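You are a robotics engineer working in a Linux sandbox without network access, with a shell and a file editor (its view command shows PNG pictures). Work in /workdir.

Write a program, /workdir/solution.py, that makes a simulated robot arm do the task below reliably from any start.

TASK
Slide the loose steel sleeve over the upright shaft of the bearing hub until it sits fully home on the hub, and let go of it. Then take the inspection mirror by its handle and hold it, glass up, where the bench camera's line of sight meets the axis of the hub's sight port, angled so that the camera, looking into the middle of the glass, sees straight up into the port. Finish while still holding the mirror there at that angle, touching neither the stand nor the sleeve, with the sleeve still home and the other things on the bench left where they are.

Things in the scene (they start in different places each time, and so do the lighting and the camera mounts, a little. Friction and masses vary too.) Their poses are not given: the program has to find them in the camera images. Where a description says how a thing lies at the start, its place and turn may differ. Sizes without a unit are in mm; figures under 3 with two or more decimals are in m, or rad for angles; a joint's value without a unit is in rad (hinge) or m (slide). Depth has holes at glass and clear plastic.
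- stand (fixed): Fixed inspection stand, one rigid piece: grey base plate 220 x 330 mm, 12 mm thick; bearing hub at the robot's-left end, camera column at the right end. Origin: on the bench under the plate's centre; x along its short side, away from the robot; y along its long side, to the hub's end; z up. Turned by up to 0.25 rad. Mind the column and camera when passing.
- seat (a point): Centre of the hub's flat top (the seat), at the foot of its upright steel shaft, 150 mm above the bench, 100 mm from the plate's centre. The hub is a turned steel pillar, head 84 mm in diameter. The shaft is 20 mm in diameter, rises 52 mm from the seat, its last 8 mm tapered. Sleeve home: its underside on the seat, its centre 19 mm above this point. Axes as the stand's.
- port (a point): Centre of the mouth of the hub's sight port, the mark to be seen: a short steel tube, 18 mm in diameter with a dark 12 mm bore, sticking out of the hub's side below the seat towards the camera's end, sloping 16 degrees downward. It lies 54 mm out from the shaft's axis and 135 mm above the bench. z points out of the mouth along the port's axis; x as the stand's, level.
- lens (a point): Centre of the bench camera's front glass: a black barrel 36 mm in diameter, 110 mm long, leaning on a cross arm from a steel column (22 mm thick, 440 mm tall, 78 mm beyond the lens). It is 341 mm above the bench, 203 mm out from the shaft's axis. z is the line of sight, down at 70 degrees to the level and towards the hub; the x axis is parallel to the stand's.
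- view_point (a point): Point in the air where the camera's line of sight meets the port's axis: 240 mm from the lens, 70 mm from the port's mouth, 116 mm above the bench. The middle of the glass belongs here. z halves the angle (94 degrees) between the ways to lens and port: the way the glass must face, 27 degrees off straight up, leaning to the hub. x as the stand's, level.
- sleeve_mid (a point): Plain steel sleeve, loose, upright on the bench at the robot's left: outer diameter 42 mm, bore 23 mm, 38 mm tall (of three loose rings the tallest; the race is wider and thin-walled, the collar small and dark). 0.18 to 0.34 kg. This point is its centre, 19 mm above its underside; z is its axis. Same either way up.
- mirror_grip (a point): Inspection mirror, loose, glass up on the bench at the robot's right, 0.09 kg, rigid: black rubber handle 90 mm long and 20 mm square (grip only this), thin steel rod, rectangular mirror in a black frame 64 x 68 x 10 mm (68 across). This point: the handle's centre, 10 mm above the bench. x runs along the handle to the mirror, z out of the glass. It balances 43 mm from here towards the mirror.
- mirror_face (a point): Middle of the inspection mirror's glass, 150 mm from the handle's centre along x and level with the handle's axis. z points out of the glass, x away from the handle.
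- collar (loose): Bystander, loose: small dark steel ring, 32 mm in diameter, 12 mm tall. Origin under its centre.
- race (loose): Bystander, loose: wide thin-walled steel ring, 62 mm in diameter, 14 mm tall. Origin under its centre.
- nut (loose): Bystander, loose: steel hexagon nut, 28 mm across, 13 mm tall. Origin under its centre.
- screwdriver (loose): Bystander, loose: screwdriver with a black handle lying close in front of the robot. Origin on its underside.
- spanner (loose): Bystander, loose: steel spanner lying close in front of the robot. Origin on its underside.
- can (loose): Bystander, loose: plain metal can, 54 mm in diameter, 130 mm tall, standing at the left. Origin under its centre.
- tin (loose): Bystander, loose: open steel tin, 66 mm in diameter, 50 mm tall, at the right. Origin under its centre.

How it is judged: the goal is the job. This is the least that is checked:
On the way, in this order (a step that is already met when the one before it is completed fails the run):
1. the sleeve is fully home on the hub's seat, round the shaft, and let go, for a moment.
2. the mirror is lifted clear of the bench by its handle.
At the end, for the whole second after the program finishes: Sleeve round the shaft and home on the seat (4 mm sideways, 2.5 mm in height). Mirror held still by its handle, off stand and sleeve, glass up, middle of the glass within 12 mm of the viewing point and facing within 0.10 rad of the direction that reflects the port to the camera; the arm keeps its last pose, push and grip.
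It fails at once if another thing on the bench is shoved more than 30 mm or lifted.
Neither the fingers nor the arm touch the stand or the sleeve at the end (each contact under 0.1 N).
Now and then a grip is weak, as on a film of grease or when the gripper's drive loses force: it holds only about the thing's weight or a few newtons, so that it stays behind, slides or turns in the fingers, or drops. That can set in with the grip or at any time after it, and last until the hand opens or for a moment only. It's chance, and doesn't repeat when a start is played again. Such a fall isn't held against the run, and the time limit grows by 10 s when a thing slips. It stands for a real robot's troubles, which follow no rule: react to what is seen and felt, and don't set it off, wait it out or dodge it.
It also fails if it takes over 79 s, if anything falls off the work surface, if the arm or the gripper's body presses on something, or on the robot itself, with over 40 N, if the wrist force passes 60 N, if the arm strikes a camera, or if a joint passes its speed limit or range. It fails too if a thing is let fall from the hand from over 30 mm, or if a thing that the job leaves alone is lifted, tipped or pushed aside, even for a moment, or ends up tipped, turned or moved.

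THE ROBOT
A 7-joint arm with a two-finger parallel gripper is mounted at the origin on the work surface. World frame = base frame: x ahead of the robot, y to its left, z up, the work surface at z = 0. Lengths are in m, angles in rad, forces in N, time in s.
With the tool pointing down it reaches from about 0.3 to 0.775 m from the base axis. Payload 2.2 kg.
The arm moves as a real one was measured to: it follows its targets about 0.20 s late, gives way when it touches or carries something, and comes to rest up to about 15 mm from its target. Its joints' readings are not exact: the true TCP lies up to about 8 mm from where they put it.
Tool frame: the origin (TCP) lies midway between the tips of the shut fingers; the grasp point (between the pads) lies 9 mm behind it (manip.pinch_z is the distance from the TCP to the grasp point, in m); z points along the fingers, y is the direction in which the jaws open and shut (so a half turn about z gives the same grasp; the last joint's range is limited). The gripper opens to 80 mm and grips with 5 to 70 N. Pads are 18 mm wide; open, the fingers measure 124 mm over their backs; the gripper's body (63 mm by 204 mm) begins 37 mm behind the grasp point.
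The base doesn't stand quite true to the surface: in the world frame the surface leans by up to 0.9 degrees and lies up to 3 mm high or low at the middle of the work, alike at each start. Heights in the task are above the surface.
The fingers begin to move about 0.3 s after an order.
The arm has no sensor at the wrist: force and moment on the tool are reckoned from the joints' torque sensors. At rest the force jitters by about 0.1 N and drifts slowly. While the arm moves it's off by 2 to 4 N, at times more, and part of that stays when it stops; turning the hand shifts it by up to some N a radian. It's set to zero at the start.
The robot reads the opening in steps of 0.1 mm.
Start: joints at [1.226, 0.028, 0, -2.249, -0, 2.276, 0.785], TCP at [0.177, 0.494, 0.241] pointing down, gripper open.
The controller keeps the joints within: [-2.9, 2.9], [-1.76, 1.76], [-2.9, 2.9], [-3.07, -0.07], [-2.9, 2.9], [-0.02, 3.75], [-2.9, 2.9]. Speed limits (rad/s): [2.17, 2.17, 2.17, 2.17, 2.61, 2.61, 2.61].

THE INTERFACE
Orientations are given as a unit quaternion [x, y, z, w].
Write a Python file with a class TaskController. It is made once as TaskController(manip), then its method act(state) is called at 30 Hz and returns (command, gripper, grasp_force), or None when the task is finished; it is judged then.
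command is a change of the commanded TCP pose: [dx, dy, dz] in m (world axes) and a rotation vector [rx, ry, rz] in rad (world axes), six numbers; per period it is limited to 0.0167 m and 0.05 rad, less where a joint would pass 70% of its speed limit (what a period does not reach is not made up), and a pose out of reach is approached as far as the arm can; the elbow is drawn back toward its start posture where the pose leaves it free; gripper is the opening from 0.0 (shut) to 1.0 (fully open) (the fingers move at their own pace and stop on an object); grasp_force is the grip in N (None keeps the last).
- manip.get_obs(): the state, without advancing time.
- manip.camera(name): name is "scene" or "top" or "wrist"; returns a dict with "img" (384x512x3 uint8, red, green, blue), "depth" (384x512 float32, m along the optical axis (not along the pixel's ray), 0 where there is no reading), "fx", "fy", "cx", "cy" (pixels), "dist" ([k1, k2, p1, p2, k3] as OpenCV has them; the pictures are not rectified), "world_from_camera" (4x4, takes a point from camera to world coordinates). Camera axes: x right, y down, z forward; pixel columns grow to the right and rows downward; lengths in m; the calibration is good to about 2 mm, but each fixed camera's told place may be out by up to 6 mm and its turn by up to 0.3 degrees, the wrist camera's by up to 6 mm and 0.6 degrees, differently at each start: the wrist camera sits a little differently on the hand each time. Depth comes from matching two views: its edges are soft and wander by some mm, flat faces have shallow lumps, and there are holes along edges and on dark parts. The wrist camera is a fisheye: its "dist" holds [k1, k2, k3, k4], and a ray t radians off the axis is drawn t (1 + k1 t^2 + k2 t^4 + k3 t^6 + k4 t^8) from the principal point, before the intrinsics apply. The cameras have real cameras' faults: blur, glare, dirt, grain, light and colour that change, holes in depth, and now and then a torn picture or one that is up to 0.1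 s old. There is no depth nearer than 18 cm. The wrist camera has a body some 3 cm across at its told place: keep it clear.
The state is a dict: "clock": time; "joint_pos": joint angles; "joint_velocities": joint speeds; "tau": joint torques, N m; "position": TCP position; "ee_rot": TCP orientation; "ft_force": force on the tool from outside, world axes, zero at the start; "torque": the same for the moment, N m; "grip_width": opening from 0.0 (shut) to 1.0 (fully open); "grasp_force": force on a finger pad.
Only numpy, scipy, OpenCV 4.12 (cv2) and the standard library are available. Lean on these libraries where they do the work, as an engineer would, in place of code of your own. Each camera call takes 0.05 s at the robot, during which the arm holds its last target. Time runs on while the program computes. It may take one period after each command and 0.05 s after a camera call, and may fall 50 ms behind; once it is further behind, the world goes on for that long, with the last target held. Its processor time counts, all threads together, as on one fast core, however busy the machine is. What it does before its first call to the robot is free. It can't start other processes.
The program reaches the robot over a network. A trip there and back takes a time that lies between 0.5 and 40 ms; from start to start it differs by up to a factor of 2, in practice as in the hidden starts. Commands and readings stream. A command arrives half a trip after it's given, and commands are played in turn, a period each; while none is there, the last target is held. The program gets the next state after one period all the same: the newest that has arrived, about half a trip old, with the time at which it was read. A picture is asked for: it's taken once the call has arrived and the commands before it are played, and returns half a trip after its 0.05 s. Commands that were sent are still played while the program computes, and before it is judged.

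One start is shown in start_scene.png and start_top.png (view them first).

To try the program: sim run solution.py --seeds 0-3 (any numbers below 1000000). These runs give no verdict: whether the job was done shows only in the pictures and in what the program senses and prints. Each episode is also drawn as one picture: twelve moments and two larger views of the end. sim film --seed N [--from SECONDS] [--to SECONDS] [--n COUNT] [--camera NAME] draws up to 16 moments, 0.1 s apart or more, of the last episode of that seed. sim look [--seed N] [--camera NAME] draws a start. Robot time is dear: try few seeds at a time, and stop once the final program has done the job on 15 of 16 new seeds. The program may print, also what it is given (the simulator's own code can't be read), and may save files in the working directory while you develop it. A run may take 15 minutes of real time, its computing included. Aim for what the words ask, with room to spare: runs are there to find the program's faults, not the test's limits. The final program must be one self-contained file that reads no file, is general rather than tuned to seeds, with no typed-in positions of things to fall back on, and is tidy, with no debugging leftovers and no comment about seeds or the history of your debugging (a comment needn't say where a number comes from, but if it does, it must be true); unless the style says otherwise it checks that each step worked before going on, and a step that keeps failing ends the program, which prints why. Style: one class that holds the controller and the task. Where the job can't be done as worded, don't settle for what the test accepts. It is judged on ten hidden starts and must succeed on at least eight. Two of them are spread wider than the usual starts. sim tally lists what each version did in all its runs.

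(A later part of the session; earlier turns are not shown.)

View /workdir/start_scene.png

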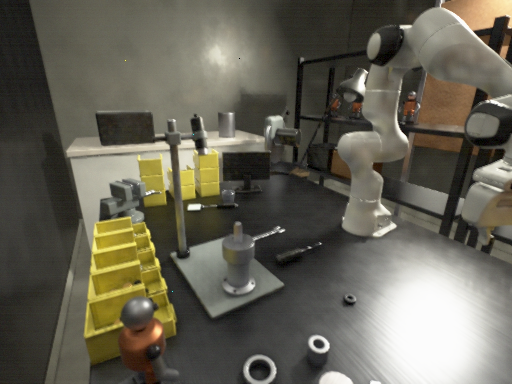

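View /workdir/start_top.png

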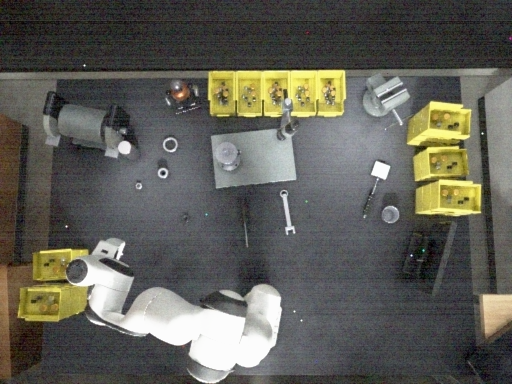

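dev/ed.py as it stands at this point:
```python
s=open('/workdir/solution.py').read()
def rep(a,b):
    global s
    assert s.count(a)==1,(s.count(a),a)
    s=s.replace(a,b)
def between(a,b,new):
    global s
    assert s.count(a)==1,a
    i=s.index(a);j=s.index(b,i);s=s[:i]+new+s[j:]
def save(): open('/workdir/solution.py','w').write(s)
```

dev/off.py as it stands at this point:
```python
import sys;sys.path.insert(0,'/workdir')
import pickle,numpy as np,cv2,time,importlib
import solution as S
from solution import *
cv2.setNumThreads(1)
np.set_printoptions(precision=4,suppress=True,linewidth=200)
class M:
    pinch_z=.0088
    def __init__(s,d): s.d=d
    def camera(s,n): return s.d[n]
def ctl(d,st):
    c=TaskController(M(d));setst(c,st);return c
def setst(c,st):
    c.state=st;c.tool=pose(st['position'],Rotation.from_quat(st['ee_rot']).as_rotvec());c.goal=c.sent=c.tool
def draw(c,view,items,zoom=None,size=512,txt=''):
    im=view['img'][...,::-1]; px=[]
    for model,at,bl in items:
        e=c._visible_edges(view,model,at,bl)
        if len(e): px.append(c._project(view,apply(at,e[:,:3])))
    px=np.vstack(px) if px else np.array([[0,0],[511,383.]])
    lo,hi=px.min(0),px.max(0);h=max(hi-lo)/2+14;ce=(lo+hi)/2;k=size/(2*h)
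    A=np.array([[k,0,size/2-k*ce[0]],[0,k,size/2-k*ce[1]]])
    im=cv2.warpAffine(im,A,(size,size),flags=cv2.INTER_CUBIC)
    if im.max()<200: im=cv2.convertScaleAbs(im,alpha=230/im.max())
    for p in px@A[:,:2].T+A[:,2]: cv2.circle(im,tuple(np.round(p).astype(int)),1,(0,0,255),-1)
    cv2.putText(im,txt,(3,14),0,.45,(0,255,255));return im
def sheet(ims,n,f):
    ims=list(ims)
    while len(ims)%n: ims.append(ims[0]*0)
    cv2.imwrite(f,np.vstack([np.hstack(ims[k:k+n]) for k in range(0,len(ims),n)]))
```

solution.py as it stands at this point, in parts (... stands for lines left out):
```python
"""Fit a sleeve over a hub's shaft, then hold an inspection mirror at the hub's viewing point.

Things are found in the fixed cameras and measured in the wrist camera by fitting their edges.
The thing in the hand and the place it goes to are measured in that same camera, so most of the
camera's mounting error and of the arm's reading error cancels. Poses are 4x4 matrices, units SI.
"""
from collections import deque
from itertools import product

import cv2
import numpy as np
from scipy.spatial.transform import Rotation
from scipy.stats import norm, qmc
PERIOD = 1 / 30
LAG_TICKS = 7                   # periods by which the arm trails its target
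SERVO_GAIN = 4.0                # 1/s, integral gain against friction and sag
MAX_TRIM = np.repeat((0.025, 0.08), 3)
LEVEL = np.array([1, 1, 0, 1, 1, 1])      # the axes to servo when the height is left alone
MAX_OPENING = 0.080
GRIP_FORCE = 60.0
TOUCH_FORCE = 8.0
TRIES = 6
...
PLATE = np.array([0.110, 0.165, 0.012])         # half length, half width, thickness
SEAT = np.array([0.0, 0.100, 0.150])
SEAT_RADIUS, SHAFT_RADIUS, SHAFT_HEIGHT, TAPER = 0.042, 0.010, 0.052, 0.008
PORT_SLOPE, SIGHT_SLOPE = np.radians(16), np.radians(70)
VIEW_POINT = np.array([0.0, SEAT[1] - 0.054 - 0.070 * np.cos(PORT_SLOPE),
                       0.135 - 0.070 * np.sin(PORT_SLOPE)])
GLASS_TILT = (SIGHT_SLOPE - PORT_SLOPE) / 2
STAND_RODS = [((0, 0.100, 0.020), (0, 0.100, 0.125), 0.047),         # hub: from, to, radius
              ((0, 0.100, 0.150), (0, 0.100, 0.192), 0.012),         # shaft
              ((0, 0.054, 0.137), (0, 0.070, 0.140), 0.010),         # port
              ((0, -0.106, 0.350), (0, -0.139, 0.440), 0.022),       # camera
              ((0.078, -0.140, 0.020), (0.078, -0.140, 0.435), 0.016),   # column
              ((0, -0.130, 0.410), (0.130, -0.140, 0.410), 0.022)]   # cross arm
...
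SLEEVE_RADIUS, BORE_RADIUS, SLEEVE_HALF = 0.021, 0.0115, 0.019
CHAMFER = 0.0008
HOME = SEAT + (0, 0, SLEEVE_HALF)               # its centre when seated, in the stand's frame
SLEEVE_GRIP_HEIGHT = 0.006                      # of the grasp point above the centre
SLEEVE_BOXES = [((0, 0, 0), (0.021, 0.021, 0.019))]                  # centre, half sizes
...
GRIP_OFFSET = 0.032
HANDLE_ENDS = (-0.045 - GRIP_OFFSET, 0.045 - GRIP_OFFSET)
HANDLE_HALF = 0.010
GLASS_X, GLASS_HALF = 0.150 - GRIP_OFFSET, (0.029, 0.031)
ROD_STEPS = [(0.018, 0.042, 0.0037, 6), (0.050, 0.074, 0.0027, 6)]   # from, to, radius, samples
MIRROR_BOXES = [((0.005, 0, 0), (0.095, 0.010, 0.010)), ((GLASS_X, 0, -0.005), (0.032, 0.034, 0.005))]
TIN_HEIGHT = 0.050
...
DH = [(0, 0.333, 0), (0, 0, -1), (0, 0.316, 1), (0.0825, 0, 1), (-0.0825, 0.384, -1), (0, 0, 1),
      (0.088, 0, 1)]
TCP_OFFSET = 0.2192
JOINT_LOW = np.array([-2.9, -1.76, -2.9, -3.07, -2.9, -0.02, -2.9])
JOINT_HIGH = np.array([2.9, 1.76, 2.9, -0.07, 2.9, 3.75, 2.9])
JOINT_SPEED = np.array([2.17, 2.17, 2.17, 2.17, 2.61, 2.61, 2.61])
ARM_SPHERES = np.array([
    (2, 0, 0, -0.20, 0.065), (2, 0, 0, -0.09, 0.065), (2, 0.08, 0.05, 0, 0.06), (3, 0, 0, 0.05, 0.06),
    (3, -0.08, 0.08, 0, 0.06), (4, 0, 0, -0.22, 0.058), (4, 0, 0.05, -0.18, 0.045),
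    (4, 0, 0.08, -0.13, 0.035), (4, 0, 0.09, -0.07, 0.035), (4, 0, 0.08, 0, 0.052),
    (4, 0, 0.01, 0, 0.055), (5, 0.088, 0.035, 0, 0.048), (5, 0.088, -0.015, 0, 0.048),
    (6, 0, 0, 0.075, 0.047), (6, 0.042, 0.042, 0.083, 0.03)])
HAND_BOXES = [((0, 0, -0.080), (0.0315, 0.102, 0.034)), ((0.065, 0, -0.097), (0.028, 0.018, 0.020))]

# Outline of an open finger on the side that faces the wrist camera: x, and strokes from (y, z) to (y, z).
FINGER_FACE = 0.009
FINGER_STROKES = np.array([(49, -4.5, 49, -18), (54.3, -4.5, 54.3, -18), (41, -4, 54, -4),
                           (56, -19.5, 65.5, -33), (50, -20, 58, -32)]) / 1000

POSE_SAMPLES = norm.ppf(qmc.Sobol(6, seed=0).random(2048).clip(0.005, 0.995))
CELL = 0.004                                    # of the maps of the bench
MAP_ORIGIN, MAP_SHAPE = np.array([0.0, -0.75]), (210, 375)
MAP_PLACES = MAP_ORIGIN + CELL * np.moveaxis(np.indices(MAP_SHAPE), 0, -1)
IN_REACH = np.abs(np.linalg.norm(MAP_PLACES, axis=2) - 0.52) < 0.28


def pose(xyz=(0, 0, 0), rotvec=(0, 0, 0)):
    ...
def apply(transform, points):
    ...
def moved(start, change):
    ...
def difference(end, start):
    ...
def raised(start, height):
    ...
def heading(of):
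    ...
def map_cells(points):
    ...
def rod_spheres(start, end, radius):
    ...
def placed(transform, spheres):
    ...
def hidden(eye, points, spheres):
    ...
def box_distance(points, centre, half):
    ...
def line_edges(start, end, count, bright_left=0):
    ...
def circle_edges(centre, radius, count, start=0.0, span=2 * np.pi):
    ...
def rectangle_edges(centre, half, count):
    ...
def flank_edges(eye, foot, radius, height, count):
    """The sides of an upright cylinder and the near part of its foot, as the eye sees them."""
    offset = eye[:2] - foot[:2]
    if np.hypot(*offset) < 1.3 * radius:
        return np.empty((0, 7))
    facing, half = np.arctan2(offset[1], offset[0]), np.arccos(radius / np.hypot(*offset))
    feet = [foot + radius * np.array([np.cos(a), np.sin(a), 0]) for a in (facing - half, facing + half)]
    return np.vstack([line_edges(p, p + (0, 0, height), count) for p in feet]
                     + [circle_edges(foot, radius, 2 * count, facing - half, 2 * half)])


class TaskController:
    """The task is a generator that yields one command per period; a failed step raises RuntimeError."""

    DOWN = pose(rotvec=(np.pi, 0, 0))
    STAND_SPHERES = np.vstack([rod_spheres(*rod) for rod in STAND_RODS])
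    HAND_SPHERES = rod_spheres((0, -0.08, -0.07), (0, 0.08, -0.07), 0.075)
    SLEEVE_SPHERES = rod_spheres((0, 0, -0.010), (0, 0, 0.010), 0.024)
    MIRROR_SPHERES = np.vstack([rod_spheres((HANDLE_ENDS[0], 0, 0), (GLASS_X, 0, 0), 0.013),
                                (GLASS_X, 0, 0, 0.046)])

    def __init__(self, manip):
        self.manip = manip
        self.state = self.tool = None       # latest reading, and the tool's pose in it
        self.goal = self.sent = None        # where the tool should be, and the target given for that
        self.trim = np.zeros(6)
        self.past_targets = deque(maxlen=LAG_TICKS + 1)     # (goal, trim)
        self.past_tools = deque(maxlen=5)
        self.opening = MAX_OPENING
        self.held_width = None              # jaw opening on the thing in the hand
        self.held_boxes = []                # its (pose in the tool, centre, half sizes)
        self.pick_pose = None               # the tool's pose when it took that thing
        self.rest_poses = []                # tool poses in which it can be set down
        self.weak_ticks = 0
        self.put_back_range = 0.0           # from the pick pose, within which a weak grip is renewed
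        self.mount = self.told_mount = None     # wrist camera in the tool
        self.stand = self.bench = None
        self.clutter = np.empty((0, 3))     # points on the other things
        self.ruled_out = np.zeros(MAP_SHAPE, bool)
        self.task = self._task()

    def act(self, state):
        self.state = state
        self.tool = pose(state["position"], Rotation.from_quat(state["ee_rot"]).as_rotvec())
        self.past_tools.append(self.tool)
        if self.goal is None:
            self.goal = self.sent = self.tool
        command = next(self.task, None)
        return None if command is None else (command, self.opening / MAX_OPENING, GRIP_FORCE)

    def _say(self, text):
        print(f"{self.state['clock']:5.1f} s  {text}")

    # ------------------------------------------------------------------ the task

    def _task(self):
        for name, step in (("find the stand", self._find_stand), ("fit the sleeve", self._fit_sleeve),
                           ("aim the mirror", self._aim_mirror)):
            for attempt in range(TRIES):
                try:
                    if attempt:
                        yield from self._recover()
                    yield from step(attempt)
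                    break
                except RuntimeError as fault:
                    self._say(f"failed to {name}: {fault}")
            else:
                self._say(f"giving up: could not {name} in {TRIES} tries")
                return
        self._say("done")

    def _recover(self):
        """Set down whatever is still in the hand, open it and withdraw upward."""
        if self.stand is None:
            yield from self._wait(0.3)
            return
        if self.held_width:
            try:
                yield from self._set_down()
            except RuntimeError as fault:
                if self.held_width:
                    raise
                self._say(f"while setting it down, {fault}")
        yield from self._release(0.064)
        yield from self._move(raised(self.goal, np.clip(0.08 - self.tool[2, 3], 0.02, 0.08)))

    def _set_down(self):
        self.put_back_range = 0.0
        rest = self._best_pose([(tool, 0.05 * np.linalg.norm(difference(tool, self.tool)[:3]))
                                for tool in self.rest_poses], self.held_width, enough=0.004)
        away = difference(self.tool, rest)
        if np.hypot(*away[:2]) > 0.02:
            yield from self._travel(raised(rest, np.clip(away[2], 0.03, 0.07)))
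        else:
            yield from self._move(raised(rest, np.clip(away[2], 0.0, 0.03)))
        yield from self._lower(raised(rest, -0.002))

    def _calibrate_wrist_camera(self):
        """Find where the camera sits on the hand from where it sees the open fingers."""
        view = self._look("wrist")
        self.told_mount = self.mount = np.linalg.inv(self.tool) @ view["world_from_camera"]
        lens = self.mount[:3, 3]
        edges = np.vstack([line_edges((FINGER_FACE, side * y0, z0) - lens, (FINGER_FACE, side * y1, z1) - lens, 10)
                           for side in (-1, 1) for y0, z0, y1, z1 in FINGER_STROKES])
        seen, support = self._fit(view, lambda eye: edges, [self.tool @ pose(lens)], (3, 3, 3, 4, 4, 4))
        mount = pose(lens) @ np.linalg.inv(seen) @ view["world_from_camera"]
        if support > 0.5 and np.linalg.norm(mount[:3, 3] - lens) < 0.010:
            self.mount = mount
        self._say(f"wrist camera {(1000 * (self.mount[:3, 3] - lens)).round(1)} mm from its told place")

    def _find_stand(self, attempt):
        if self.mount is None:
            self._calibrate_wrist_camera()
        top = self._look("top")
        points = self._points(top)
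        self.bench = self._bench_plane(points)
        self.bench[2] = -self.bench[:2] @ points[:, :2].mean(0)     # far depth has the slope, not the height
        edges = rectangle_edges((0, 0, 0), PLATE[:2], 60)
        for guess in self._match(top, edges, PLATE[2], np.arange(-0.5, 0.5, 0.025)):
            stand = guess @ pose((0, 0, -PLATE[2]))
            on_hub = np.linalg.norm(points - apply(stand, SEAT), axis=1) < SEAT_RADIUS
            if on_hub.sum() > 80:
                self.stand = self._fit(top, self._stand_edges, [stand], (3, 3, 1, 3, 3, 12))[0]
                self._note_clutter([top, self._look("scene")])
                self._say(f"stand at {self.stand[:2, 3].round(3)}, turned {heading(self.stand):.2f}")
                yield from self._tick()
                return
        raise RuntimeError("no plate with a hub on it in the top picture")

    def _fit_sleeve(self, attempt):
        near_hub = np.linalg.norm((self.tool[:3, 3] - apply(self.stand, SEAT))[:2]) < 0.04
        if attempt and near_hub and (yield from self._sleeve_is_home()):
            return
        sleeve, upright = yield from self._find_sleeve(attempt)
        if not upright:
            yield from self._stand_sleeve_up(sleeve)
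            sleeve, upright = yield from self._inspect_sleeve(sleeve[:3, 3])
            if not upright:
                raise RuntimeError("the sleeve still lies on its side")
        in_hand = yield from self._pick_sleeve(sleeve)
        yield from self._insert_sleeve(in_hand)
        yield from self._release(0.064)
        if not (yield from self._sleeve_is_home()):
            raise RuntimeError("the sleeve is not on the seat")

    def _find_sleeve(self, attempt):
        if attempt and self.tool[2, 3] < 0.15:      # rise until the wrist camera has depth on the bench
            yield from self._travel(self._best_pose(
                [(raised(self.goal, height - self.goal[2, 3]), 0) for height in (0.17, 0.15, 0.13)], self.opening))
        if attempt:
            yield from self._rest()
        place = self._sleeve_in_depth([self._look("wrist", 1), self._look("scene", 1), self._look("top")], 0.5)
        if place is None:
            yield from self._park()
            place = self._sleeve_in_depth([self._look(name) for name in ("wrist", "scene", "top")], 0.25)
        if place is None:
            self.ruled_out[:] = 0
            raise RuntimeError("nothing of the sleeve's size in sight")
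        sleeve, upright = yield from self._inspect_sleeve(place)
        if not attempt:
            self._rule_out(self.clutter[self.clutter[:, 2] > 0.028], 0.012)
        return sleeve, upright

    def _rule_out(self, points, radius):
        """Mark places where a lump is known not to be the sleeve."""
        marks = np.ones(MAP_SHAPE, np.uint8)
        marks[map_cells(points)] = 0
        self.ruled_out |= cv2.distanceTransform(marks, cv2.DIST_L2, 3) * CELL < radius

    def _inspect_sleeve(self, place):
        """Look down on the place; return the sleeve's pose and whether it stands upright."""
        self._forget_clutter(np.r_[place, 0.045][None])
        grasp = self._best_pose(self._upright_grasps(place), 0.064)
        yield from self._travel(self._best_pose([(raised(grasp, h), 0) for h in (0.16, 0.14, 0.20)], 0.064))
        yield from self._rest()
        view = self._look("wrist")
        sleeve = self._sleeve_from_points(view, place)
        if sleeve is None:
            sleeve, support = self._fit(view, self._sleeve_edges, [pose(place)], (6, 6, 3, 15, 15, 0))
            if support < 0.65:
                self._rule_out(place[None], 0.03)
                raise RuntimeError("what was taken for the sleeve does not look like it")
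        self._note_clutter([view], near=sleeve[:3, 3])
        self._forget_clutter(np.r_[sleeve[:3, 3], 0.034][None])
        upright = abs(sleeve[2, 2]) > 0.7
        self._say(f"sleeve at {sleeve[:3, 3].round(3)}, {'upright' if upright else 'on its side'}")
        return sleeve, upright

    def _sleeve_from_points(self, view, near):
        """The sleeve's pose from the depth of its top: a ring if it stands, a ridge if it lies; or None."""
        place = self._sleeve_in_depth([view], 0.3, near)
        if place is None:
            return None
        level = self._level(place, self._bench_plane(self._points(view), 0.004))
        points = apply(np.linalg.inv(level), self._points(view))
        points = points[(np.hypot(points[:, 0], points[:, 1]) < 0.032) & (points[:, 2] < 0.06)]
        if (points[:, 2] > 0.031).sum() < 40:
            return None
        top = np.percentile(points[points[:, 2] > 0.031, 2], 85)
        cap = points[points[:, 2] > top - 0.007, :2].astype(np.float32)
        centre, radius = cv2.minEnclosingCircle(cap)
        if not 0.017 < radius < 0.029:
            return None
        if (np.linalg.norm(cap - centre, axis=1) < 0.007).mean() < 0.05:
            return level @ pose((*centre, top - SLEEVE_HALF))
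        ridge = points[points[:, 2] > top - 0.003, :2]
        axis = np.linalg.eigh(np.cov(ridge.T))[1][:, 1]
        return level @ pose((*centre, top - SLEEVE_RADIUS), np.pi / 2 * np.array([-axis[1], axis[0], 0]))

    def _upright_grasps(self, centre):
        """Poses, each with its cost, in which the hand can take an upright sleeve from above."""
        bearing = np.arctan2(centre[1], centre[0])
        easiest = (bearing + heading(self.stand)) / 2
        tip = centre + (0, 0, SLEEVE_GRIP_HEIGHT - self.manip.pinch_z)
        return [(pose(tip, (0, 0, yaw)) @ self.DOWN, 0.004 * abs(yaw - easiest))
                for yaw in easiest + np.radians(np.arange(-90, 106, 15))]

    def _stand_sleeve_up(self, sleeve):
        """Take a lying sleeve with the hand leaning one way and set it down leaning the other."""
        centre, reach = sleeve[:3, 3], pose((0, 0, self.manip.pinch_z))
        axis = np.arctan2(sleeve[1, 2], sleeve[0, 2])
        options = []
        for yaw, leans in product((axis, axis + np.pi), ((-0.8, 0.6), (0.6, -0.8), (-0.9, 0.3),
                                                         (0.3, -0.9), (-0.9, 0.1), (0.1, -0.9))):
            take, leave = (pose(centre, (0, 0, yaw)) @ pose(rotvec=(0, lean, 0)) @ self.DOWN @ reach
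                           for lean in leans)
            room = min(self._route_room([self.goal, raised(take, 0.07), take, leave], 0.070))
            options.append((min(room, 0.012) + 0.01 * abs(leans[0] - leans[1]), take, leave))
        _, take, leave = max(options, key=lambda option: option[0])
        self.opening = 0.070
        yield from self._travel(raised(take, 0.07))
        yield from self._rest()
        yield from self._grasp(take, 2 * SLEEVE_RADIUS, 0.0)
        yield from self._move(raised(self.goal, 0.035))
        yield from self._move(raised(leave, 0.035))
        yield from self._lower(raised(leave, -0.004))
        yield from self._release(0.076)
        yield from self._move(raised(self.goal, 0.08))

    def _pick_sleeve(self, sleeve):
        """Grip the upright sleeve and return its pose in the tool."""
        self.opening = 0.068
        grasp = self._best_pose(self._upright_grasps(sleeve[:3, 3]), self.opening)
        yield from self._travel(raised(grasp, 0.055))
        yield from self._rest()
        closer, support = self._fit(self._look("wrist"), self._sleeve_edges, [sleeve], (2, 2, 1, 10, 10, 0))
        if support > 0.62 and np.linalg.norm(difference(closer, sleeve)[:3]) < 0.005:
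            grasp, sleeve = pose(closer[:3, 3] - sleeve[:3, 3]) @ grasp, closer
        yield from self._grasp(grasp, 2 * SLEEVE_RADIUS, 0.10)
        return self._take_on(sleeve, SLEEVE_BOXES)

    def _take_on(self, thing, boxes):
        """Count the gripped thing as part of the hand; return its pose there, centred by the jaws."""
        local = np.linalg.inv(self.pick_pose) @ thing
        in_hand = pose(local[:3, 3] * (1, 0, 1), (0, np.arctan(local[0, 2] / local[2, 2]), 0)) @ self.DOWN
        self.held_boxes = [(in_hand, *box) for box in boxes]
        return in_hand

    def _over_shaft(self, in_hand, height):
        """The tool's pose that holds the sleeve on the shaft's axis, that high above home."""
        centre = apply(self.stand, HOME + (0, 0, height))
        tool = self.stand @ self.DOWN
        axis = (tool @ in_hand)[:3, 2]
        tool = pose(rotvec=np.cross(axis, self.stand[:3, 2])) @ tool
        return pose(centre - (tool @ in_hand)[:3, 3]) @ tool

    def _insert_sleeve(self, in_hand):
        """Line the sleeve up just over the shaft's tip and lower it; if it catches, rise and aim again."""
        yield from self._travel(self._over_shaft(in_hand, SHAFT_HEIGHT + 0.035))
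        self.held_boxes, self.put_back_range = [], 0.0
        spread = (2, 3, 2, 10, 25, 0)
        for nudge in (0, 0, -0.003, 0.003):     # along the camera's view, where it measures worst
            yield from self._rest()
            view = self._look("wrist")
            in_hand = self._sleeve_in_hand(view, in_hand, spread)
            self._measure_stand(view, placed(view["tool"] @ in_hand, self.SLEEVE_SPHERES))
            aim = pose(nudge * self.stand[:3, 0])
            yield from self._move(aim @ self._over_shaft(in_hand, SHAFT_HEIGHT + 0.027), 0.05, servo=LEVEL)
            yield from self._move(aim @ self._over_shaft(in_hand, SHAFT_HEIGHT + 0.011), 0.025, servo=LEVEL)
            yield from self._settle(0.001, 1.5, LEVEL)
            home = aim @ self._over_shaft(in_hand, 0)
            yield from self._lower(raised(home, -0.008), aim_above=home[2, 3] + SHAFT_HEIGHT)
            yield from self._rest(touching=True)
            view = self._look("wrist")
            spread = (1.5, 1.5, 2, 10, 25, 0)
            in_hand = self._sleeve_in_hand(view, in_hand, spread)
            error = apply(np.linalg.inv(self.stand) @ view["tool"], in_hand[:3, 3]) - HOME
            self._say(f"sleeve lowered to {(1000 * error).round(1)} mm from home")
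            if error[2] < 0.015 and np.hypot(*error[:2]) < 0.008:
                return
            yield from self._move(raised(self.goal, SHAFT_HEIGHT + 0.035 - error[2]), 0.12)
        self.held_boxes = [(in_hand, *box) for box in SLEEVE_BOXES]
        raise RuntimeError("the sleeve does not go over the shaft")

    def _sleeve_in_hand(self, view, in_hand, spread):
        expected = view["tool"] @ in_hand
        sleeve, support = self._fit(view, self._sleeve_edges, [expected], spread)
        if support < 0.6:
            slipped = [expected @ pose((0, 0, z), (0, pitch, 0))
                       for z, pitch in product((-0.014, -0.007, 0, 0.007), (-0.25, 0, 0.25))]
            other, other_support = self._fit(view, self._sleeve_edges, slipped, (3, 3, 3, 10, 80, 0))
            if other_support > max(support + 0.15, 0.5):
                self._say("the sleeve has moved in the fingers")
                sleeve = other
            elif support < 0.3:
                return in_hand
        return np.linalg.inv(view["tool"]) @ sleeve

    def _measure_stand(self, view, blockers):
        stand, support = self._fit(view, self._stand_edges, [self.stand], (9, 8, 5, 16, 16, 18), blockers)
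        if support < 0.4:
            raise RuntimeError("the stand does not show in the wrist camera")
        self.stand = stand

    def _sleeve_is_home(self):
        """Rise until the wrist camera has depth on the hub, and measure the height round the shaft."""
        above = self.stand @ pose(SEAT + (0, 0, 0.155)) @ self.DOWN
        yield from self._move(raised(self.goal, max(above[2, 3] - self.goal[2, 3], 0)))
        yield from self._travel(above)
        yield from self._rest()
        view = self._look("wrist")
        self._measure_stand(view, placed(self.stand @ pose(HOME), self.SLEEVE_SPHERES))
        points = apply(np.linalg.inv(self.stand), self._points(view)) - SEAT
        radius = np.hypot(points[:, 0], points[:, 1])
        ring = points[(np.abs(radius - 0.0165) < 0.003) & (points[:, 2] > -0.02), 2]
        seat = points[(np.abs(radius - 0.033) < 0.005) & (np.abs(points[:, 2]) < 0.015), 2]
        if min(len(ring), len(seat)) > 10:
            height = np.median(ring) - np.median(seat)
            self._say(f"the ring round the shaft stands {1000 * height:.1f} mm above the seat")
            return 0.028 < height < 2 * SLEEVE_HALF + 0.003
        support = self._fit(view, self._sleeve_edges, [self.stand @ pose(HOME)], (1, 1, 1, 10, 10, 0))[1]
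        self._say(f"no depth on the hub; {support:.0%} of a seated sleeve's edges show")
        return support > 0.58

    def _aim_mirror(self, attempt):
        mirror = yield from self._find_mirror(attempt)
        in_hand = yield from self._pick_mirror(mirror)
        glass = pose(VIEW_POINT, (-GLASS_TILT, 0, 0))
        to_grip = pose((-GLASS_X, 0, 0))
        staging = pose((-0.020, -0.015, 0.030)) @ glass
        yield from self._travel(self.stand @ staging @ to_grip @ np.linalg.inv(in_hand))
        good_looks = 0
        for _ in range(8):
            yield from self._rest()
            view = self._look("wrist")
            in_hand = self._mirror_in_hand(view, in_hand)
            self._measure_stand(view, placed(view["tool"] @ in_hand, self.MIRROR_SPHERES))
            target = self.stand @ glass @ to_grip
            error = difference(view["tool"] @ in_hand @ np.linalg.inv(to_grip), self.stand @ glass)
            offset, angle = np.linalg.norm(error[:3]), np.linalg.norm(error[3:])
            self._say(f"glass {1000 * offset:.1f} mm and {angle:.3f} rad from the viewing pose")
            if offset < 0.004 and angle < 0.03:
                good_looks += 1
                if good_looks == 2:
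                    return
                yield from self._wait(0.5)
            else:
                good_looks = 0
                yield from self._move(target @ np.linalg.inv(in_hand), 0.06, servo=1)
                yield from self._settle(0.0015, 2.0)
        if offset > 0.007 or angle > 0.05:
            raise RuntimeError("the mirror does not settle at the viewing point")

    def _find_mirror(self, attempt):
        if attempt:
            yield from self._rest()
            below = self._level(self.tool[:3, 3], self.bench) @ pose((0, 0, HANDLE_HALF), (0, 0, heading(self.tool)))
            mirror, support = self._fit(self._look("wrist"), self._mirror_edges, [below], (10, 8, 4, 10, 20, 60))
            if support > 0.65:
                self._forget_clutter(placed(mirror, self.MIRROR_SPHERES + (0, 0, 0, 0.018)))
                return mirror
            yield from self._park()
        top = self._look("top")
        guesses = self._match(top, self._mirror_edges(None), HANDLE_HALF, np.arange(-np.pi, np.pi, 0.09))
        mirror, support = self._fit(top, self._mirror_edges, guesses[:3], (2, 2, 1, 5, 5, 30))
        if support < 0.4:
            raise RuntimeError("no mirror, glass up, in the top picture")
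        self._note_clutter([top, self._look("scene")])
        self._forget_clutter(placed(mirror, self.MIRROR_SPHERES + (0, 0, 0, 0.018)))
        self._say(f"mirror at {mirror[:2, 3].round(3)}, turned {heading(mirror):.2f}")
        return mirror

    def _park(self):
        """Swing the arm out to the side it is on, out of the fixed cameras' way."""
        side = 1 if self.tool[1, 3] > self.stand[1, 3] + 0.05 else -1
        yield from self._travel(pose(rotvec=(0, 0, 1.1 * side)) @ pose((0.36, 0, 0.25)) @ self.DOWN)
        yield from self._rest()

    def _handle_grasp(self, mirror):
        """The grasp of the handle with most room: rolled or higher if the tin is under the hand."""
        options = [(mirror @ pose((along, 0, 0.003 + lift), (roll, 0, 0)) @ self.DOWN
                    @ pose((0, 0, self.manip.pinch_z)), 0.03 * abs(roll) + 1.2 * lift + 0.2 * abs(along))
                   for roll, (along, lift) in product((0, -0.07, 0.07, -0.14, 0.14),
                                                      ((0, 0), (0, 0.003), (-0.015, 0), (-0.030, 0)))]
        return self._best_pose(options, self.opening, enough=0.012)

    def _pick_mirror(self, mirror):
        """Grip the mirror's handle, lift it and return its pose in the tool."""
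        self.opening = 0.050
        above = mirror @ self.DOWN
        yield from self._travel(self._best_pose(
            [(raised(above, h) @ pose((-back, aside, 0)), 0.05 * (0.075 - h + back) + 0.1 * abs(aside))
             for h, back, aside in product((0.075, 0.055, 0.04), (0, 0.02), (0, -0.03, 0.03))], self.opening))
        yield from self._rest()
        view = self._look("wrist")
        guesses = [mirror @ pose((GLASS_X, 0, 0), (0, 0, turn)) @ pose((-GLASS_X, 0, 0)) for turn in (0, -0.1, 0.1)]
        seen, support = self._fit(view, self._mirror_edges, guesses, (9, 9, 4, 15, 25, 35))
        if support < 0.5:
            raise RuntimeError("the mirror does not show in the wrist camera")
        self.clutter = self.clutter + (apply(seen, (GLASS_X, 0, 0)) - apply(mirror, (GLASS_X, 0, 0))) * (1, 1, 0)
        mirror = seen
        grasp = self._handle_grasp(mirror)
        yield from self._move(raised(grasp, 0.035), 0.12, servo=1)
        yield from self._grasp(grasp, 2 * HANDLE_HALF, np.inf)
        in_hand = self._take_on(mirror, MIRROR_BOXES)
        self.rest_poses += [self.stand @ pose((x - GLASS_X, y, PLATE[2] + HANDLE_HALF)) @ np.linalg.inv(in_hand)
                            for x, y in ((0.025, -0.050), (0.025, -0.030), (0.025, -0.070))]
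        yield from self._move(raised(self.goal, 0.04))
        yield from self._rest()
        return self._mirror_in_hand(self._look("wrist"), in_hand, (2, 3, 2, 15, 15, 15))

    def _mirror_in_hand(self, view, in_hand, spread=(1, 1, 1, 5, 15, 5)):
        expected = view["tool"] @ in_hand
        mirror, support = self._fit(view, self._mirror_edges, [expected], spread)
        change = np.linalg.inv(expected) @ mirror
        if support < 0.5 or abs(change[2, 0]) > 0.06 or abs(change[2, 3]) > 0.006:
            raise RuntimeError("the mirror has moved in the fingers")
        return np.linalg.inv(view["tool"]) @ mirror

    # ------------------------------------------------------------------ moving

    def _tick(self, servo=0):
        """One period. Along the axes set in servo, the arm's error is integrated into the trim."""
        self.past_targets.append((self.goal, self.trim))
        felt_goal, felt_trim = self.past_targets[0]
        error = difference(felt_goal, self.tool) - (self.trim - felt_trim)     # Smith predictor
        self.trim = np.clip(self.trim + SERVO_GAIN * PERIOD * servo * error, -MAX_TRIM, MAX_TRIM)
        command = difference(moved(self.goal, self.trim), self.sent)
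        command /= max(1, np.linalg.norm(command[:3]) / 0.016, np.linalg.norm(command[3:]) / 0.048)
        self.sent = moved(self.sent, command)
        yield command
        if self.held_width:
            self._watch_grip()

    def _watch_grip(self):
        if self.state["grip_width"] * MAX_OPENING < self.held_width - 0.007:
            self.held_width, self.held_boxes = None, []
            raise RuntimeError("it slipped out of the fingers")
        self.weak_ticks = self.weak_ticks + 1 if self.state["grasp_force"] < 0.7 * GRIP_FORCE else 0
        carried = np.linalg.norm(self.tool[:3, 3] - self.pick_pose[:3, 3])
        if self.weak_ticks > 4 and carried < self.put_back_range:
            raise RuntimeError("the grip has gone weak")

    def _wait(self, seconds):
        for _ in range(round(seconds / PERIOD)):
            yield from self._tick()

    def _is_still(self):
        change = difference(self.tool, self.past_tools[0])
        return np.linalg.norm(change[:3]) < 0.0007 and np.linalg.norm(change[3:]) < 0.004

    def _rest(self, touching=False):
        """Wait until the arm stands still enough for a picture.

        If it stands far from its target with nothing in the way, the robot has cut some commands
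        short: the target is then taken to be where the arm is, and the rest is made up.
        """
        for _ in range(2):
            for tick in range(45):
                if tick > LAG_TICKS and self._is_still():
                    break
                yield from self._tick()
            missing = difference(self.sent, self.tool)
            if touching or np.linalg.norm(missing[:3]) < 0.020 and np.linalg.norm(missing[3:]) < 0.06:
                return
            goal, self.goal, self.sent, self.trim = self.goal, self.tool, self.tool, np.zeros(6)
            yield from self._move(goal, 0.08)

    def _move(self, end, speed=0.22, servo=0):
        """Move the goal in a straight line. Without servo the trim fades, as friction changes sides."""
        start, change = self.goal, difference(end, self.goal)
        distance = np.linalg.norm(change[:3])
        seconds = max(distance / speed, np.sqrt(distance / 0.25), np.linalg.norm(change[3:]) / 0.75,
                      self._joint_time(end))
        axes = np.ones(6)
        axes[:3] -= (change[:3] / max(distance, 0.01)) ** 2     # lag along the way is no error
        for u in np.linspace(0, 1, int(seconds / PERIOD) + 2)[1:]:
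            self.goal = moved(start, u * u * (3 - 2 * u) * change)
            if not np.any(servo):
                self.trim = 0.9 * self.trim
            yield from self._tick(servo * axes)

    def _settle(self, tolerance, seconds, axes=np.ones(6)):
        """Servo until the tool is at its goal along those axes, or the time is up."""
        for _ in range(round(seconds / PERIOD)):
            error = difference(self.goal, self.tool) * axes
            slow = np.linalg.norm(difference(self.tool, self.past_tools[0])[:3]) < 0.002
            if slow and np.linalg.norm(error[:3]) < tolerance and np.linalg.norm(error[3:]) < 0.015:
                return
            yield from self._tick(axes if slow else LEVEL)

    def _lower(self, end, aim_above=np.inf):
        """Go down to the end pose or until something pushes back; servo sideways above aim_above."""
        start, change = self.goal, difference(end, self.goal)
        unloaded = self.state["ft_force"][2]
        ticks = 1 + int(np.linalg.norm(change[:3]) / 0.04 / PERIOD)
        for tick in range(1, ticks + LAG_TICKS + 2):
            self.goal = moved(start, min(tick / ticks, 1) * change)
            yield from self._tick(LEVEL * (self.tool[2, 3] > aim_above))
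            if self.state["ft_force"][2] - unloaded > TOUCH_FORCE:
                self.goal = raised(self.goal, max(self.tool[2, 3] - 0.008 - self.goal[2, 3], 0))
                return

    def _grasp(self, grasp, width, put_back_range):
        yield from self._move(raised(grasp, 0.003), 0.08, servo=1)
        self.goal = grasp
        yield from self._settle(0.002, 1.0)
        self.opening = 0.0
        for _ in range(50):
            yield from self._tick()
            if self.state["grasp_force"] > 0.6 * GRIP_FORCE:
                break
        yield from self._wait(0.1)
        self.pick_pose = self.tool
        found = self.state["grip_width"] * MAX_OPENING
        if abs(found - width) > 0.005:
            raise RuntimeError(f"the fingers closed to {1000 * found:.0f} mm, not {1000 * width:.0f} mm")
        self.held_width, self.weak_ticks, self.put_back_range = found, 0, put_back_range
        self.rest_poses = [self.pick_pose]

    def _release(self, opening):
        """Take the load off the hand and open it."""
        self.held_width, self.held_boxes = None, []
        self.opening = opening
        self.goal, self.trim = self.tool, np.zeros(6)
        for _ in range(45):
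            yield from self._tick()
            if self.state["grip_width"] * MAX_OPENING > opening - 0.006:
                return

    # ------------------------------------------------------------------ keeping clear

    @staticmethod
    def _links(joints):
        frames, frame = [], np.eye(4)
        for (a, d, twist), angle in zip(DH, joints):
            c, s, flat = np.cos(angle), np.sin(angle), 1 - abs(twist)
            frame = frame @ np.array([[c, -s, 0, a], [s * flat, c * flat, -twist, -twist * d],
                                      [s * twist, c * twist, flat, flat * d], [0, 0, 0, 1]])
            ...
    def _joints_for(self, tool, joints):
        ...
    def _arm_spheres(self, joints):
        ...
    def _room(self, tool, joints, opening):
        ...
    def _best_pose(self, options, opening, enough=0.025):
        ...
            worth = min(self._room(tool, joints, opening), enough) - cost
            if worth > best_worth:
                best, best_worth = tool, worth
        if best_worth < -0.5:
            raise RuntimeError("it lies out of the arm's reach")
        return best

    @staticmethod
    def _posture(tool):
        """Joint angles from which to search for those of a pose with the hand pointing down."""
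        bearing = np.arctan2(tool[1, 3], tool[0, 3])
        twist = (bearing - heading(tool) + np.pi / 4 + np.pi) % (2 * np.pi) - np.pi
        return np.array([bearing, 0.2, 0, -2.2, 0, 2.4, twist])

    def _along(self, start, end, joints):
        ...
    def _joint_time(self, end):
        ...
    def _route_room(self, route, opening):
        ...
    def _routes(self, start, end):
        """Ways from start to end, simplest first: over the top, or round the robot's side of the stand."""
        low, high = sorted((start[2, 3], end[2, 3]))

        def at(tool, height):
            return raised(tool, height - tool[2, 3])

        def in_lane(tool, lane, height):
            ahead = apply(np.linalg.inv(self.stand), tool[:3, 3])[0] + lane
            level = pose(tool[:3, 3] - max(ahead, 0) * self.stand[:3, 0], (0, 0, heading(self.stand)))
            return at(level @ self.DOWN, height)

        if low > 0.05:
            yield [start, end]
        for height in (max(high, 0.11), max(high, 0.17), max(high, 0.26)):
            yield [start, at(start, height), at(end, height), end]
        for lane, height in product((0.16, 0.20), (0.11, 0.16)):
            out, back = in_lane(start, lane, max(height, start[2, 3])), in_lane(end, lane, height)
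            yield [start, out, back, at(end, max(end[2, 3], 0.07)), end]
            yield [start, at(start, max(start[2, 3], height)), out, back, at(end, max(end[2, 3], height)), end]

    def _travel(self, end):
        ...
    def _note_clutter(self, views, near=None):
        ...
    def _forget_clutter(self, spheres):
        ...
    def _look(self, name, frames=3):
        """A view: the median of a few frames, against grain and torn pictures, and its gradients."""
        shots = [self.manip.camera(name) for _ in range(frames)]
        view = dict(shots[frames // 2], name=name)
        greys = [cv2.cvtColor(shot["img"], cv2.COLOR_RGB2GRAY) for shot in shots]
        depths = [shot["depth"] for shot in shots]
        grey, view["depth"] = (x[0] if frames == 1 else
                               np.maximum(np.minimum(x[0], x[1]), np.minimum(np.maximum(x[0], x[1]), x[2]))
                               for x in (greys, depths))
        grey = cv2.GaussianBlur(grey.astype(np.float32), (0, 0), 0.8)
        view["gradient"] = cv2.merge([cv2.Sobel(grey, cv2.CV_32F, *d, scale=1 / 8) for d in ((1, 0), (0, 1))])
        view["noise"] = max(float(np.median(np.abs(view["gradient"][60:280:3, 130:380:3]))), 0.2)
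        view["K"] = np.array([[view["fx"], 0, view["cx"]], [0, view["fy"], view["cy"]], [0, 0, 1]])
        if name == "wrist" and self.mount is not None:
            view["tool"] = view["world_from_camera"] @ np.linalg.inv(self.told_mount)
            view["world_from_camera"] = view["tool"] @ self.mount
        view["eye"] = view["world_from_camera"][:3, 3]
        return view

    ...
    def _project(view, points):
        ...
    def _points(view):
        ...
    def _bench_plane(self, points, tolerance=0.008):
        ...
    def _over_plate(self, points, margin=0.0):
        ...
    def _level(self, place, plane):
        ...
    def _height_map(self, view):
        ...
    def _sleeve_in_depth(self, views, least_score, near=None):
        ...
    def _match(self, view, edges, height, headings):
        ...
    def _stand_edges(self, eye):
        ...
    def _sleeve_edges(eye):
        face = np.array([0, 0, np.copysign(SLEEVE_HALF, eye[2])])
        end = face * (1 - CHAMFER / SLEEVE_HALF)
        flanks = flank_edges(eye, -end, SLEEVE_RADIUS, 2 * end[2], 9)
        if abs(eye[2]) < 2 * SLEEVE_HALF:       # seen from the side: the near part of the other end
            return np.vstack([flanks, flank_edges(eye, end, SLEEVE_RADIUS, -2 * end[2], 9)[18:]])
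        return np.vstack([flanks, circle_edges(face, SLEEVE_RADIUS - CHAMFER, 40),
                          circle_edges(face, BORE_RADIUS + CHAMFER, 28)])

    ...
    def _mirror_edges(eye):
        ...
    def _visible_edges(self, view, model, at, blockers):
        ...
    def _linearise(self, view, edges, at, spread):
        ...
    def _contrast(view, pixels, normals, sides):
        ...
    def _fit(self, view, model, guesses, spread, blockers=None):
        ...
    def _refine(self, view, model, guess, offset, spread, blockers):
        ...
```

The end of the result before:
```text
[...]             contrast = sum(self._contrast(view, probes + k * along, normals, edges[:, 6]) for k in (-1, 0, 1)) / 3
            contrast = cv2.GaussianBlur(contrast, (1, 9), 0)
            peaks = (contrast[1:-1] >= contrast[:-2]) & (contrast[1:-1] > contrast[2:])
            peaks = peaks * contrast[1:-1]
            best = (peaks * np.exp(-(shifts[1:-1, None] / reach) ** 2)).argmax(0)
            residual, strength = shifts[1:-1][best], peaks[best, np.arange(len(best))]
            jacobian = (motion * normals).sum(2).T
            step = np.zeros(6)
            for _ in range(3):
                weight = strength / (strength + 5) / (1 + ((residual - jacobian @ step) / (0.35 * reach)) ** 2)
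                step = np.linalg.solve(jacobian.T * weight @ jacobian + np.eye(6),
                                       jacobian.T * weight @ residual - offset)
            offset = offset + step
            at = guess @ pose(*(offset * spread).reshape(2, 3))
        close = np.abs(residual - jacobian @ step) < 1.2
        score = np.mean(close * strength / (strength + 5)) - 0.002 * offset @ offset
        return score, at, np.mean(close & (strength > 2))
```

```bash
cd /workdir/dev; python3 - <<'E'
from ed import *
rep("qmc.Sobol(6, seed=0)","qmc.Sobol(6, scramble=False)")
rep('''Things are found in the fixed cameras and measured in the wrist camera by fitting their edges.
''','''Things are found in the fixed cameras and measured in the wrist camera, by depth or by their edges.
''')
between("        face = np.array([0, 0, np.copysign","    @staticmethod\n    def _mirror_edges",'''        face, flank = np.array([0, 0, SLEEVE_HALF]), SLEEVE_HALF - CHAMFER
        return np.vstack([flank_edges(eye, np.array([0, 0, -flank]), SLEEVE_RADIUS, 2 * flank, 9),
                          circle_edges(face, SLEEVE_RADIUS - CHAMFER, 40),
                          circle_edges(face, BORE_RADIUS + CHAMFER, 28)])

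''')
rep("        if not 0.017 < radius < 0.029:","        if not (0.017 < radius < 0.029 and 0.034 < top < 0.047):")
between('''        greys = [cv2.cvtColor''','''        grey = cv2.GaussianBlur''','''        grey = np.sort([cv2.cvtColor(shot["img"], cv2.COLOR_RGB2GRAY) for shot in shots], axis=0)[frames // 2]
        view["depth"] = np.sort([shot["depth"] for shot in shots], axis=0)[frames // 2]
''')
between("        good_looks = 0\n        for _ in range(8):","    def _find_mirror(",'''        good_looks = 0
        for look in range(8):
            yield from self._rest()
            view = self._look("wrist")
            in_hand = self._mirror_in_hand(view, in_hand)
            self._measure_stand(view, placed(view["tool"] @ in_hand, self.MIRROR_SPHERES))
            error = difference(view["tool"] @ in_hand @ np.linalg.inv(to_grip), self.stand @ glass)
            offset, angle = np.linalg.norm(error[:3]), np.linalg.norm(error[3:])
            self._say(f"glass {1000 * offset:.1f} mm and {angle:.3f} rad from the viewing pose")
            slack = 1.0 if look < 4 else 1.4
            if offset < 0.004 * slack and angle < 0.03 * slack:
                good_looks += 1
                if good_looks == 2:     # it has stayed there between two looks
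                    return
                yield from self._wait(0.5)
            else:
                good_looks = 0
                yield from self._move(self.stand @ glass @ to_grip @ np.linalg.inv(in_hand), 0.06, servo=1)
                yield from self._settle(0.0015, 2.0)
        raise RuntimeError("the mirror does not settle at the viewing point")

''')
rep("def _lower(self, end, aim_above=np.inf):","def _lower(self, end, aim_above=np.inf, force=TOUCH_FORCE):")
rep("- unloaded > TOUCH_FORCE:","- unloaded > force:")
rep("self._lower(raised(rest, -0.002))","self._lower(raised(rest, -0.002), force=2 * TOUCH_FORCE)     # enough to flatten a drooping mirror")
rep("if low > 0.05:","if low > 0.06:")
rep("(max(high, 0.11), max(high, 0.17), max(high, 0.26))","sorted({max(high, least) for least in (0.13, 0.18, 0.26)})")
rep("product((0.16, 0.20), (0.11, 0.16))","product((0.16, 0.20), (0.13, 0.09))")
rep('''        self.stand = self.bench = None
''','''        self.stand = self.bench = None      # the stand's pose, and the plane of the bench
''')
rep('''np.zeros(MAP_SHAPE, bool)
''','''np.zeros(MAP_SHAPE, bool)          # where a lump is not the sleeve
''')
save()
E
cd ..; cat > dev/t8.py <<'E'
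from off import *
def drive(g):
    try:
        while True: next(g)
    except StopIteration as e: return e.value
class C(TaskController):
    def _move(s,end,speed=.22,servo=0):
        ch=difference(end,s.goal);q=np.array(s.state['joint_pos']);r=1
        dist=np.linalg.norm(ch[:3]);s.T+=max(dist/speed,np.sqrt(dist/.25),np.linalg.norm(ch[3:])/.75,s._joint_time(end))
        for u in np.linspace(0,1,16)[1:]:
            t=moved(s.goal,u*ch);q2=s._joints_for(t,q);r=min(r,s._room(t,q2,s.held_width or s.opening));q=q if q2 is None else q2
        s.o.append(r);s.goal=s.tool=end;s.state=dict(s.state,joint_pos=q);yield
d=pickle.load(open('data/snap0.pkl','rb'));rng=np.random.default_rng(0);U=rng.uniform
def cyl(p,r,h): return np.array([(p[0]+r*np.cos(a),p[1]+r*np.sin(a),z) for a in np.arange(0,6.28,.3) for z in np.arange(h,0,-.02)])
n=0;Ts=[]
while n<150:
    c=C(M(d));setst(c,d['st']);c.o=[];c.T=0;c.stand=pose((U(.45,.68),U(-.15,.16),0),(0,0,U(-.35,.35)))
    m=pose((U(.33,.6),U(-.48,-.13),.01),(0,0,U(-1.7,.4)));p=np.array([U(.28,.63),U(.15,.52),.019]);can=np.array([U(.6,.7),U(.45,.55)]);tin=np.array([U(.33,.5),U(-.53,-.45)])
    ms=placed(m,c.MIRROR_SPHERES)
    if c._over_plate(ms[:,:3],.04).any() or c._over_plate(p[None],.05).any() or np.linalg.norm(p[:2]-can)<.09 or (np.linalg.norm(ms[:,:2]-tin,axis=1)-ms[:,3]).min()<.055 or np.linalg.norm(p[:2])>.76: continue
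    n+=1;c.clutter=np.vstack([cyl(can,.027,.13),cyl(tin,.033,.05)]);err='';mk=[]
    try:
        g=c._best_pose(c._upright_grasps(p),.068);drive(c._travel(raised(g,.16)));drive(c._travel(raised(g,.055)));drive(c._move(g));c.o.append(np.nan)
        c.pick_pose=g;ih=c._take_on(pose(p),SLEEVE_BOXES);c.held_width=.04;drive(c._travel(c._over_shaft(ih,.087)));c.o.append(np.nan);c.held_width=None;c.held_boxes=[]
        drive(c._move(c.stand@pose(SEAT+(0,0,.155))@c.DOWN));c.opening=.05;ab=m@c.DOWN
        drive(c._travel(c._best_pose([(raised(ab,h)@pose((-b,a,0)),.05*(.075-h+b)+.1*abs(a)) for h,b,a in product((.075,.055,.04),(0,.02),(0,-.03,.03))],.05)))
        g=c._handle_grasp(m);drive(c._move(raised(g,.035)));drive(c._move(g));c.o.append(np.nan)
        c.pick_pose=g;ih=c._take_on(m,MIRROR_BOXES);c.held_width=.02;drive(c._move(raised(g,.04)))
        G=pose(VIEW_POINT,(-GLASS_TILT,0,0))@pose((-GLASS_X,0,0))@np.linalg.inv(ih)
        drive(c._travel(c.stand@pose((-.02,-.015,.03))@G));drive(c._move(c.stand@G))
    except RuntimeError as e: err=str(e)
    Ts.append(c.T)
    if err or np.nanmin(c.o)<.008: print(n,c.stand[:2,3].round(2),'%.2f'%heading(c.stand),m[:2,3].round(2),'%.2f'%heading(m),'rel',apply(np.linalg.inv(c.stand),m[:3,3])[:2].round(2),' '.join('|' if np.isnan(x) else '%d'%(x*1e3) for x in c.o),err)
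print(np.percentile(Ts,[50,90,100]))
E
OMP_NUM_THREADS=1 python3 dev/t8.py
```

```text
11 [ 0.53 -0.02] 0.03 [ 0.36 -0.34] -1.70 rel [-0.18 -0.31] 54 5 5 | 5 33 | 52 82 55 89 51 37 | 37 55 50 39 
24 [0.45 0.07] 0.12 [ 0.51 -0.24] -0.47 rel [ 0.02 -0.32] 133 105 105 | 105 32 | 52 there is no clear way there
39 [ 0.47 -0.07] 0.21 [ 0.56 -0.34] 0.01 rel [ 0.03 -0.28] 257 241 241 | 241 32 | 52 there is no clear way there
41 [0.62 0.01] 0.22 [ 0.48 -0.44] -0.35 rel [-0.24 -0.41] 293 278 278 | 278 32 | 52 82 71 39 16 7 | 10 30 50 39 
44 [0.52 0.09] -0.34 [ 0.37 -0.39] 0.13 rel [ 0.02 -0.5 ] 106 71 71 | 71 32 | 52 82 45 69 48 13 | 16 62 4 50 39 
46 [0.49 0.  ] -0.10 [ 0.55 -0.32] -0.54 rel [ 0.1  -0.31] 193 149 148 | 148 33 | 52 there is no clear way there
52 [0.45 0.01] -0.09 [ 0.57 -0.36] -0.31 rel [ 0.15 -0.36] 76 36 36 | 36 33 | 52 82 45 22 21 22 | 24 there is no clear way there
58 [0.58 0.04] 0.22 [ 0.49 -0.41] 0.34 rel [-0.19 -0.42] 198 178 178 | 178 33 | 52 82 54 44 25 7 | 10 31 50 39 
61 [ 0.48 -0.08] 0.29 [ 0.54 -0.32] 0.34 rel [-0.01 -0.25] 185 140 138 | 138 32 | 52 there is no clear way there
73 [ 0.5  -0.04] -0.23 [ 0.49 -0.35] -1.62 rel [ 0.06 -0.3 ] 183 162 162 | 162 33 | 52 82 85 6 7 9 10 | 13 17 49 48 39 
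75 [ 0.52 -0.1 ] 0.10 [ 0.55 -0.38] -0.68 rel [-0.   -0.28] 109 59 59 | 59 32 | 52 there is no clear way there
82 [ 0.54 -0.1 ] 0.08 [ 0.58 -0.4 ] 0.29 rel [ 0.01 -0.29] 144 77 74 | 74 32 | 52 82 45 15 15 4 5 | 1 4 49 48 39 
83 [ 0.46 -0.01] -0.11 [ 0.52 -0.34] -0.67 rel [ 0.1  -0.32] 226 208 208 | 208 33 | 52 there is no clear way there
84 [0.45 0.1 ] 0.08 [ 0.49 -0.19] -1.26 rel [ 0.02 -0.29] 145 79 76 | 76 33 | 52 82 45 22 15 16 | 18 25 -1000 50 39 
93 [ 0.53 -0.14] 0.00 [ 0.56 -0.45] -0.85 rel [ 0.04 -0.31] 62 19 13 | 13 32 | 52 there is no clear way there
97 [ 0.56 -0.04] -0.25 [ 0.57 -0.39] -1.70 rel [ 0.1  -0.33] 153 128 128 | 128 33 | 52 82 85 1 3 22 | 24 33 49 48 39 
99 [ 0.53 -0.15] -0.11 [ 0.56 -0.45] 0.23 rel [ 0.06 -0.3 ] 214 176 175 | 175 33 | 52 82 39 6 7 11 13 | 9 11 46 48 44 
105 [ 0.5  -0.14] 0.04 [ 0.54 -0.41] 0.24 rel [ 0.03 -0.28] 223 187 186 | 186 32 | 52 there is no clear way there
116 [ 0.55 -0.1 ] 0.01 [ 0.59 -0.39] -1.30 rel [ 0.04 -0.29] 137 102 102 | 102 33 | 52 there is no clear way there
119 [ 0.46 -0.07] 0.25 [ 0.52 -0.39] -0.54 rel [-0.02 -0.33] 184 138 137 | 137 32 | 52 there is no clear way there
133 [0.48 0.08] -0.27 [ 0.55 -0.25] -1.20 rel [ 0.15 -0.3 ] 88 30 25 | 25 33 | 52 there is no clear way there
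144 [0.48 0.04] 0.00 [ 0.56 -0.25] 0.21 rel [ 0.08 -0.29] 123 36 31 | 31 33 | 52 there is no clear way there
147 [ 0.45 -0.13] 0.23 [ 0.53 -0.39] -0.20 rel [ 0.02 -0.27] 320 306 306 | 306 32 | 52 there is no clear way there
[13.5086 16.2433 18.491 ]
```

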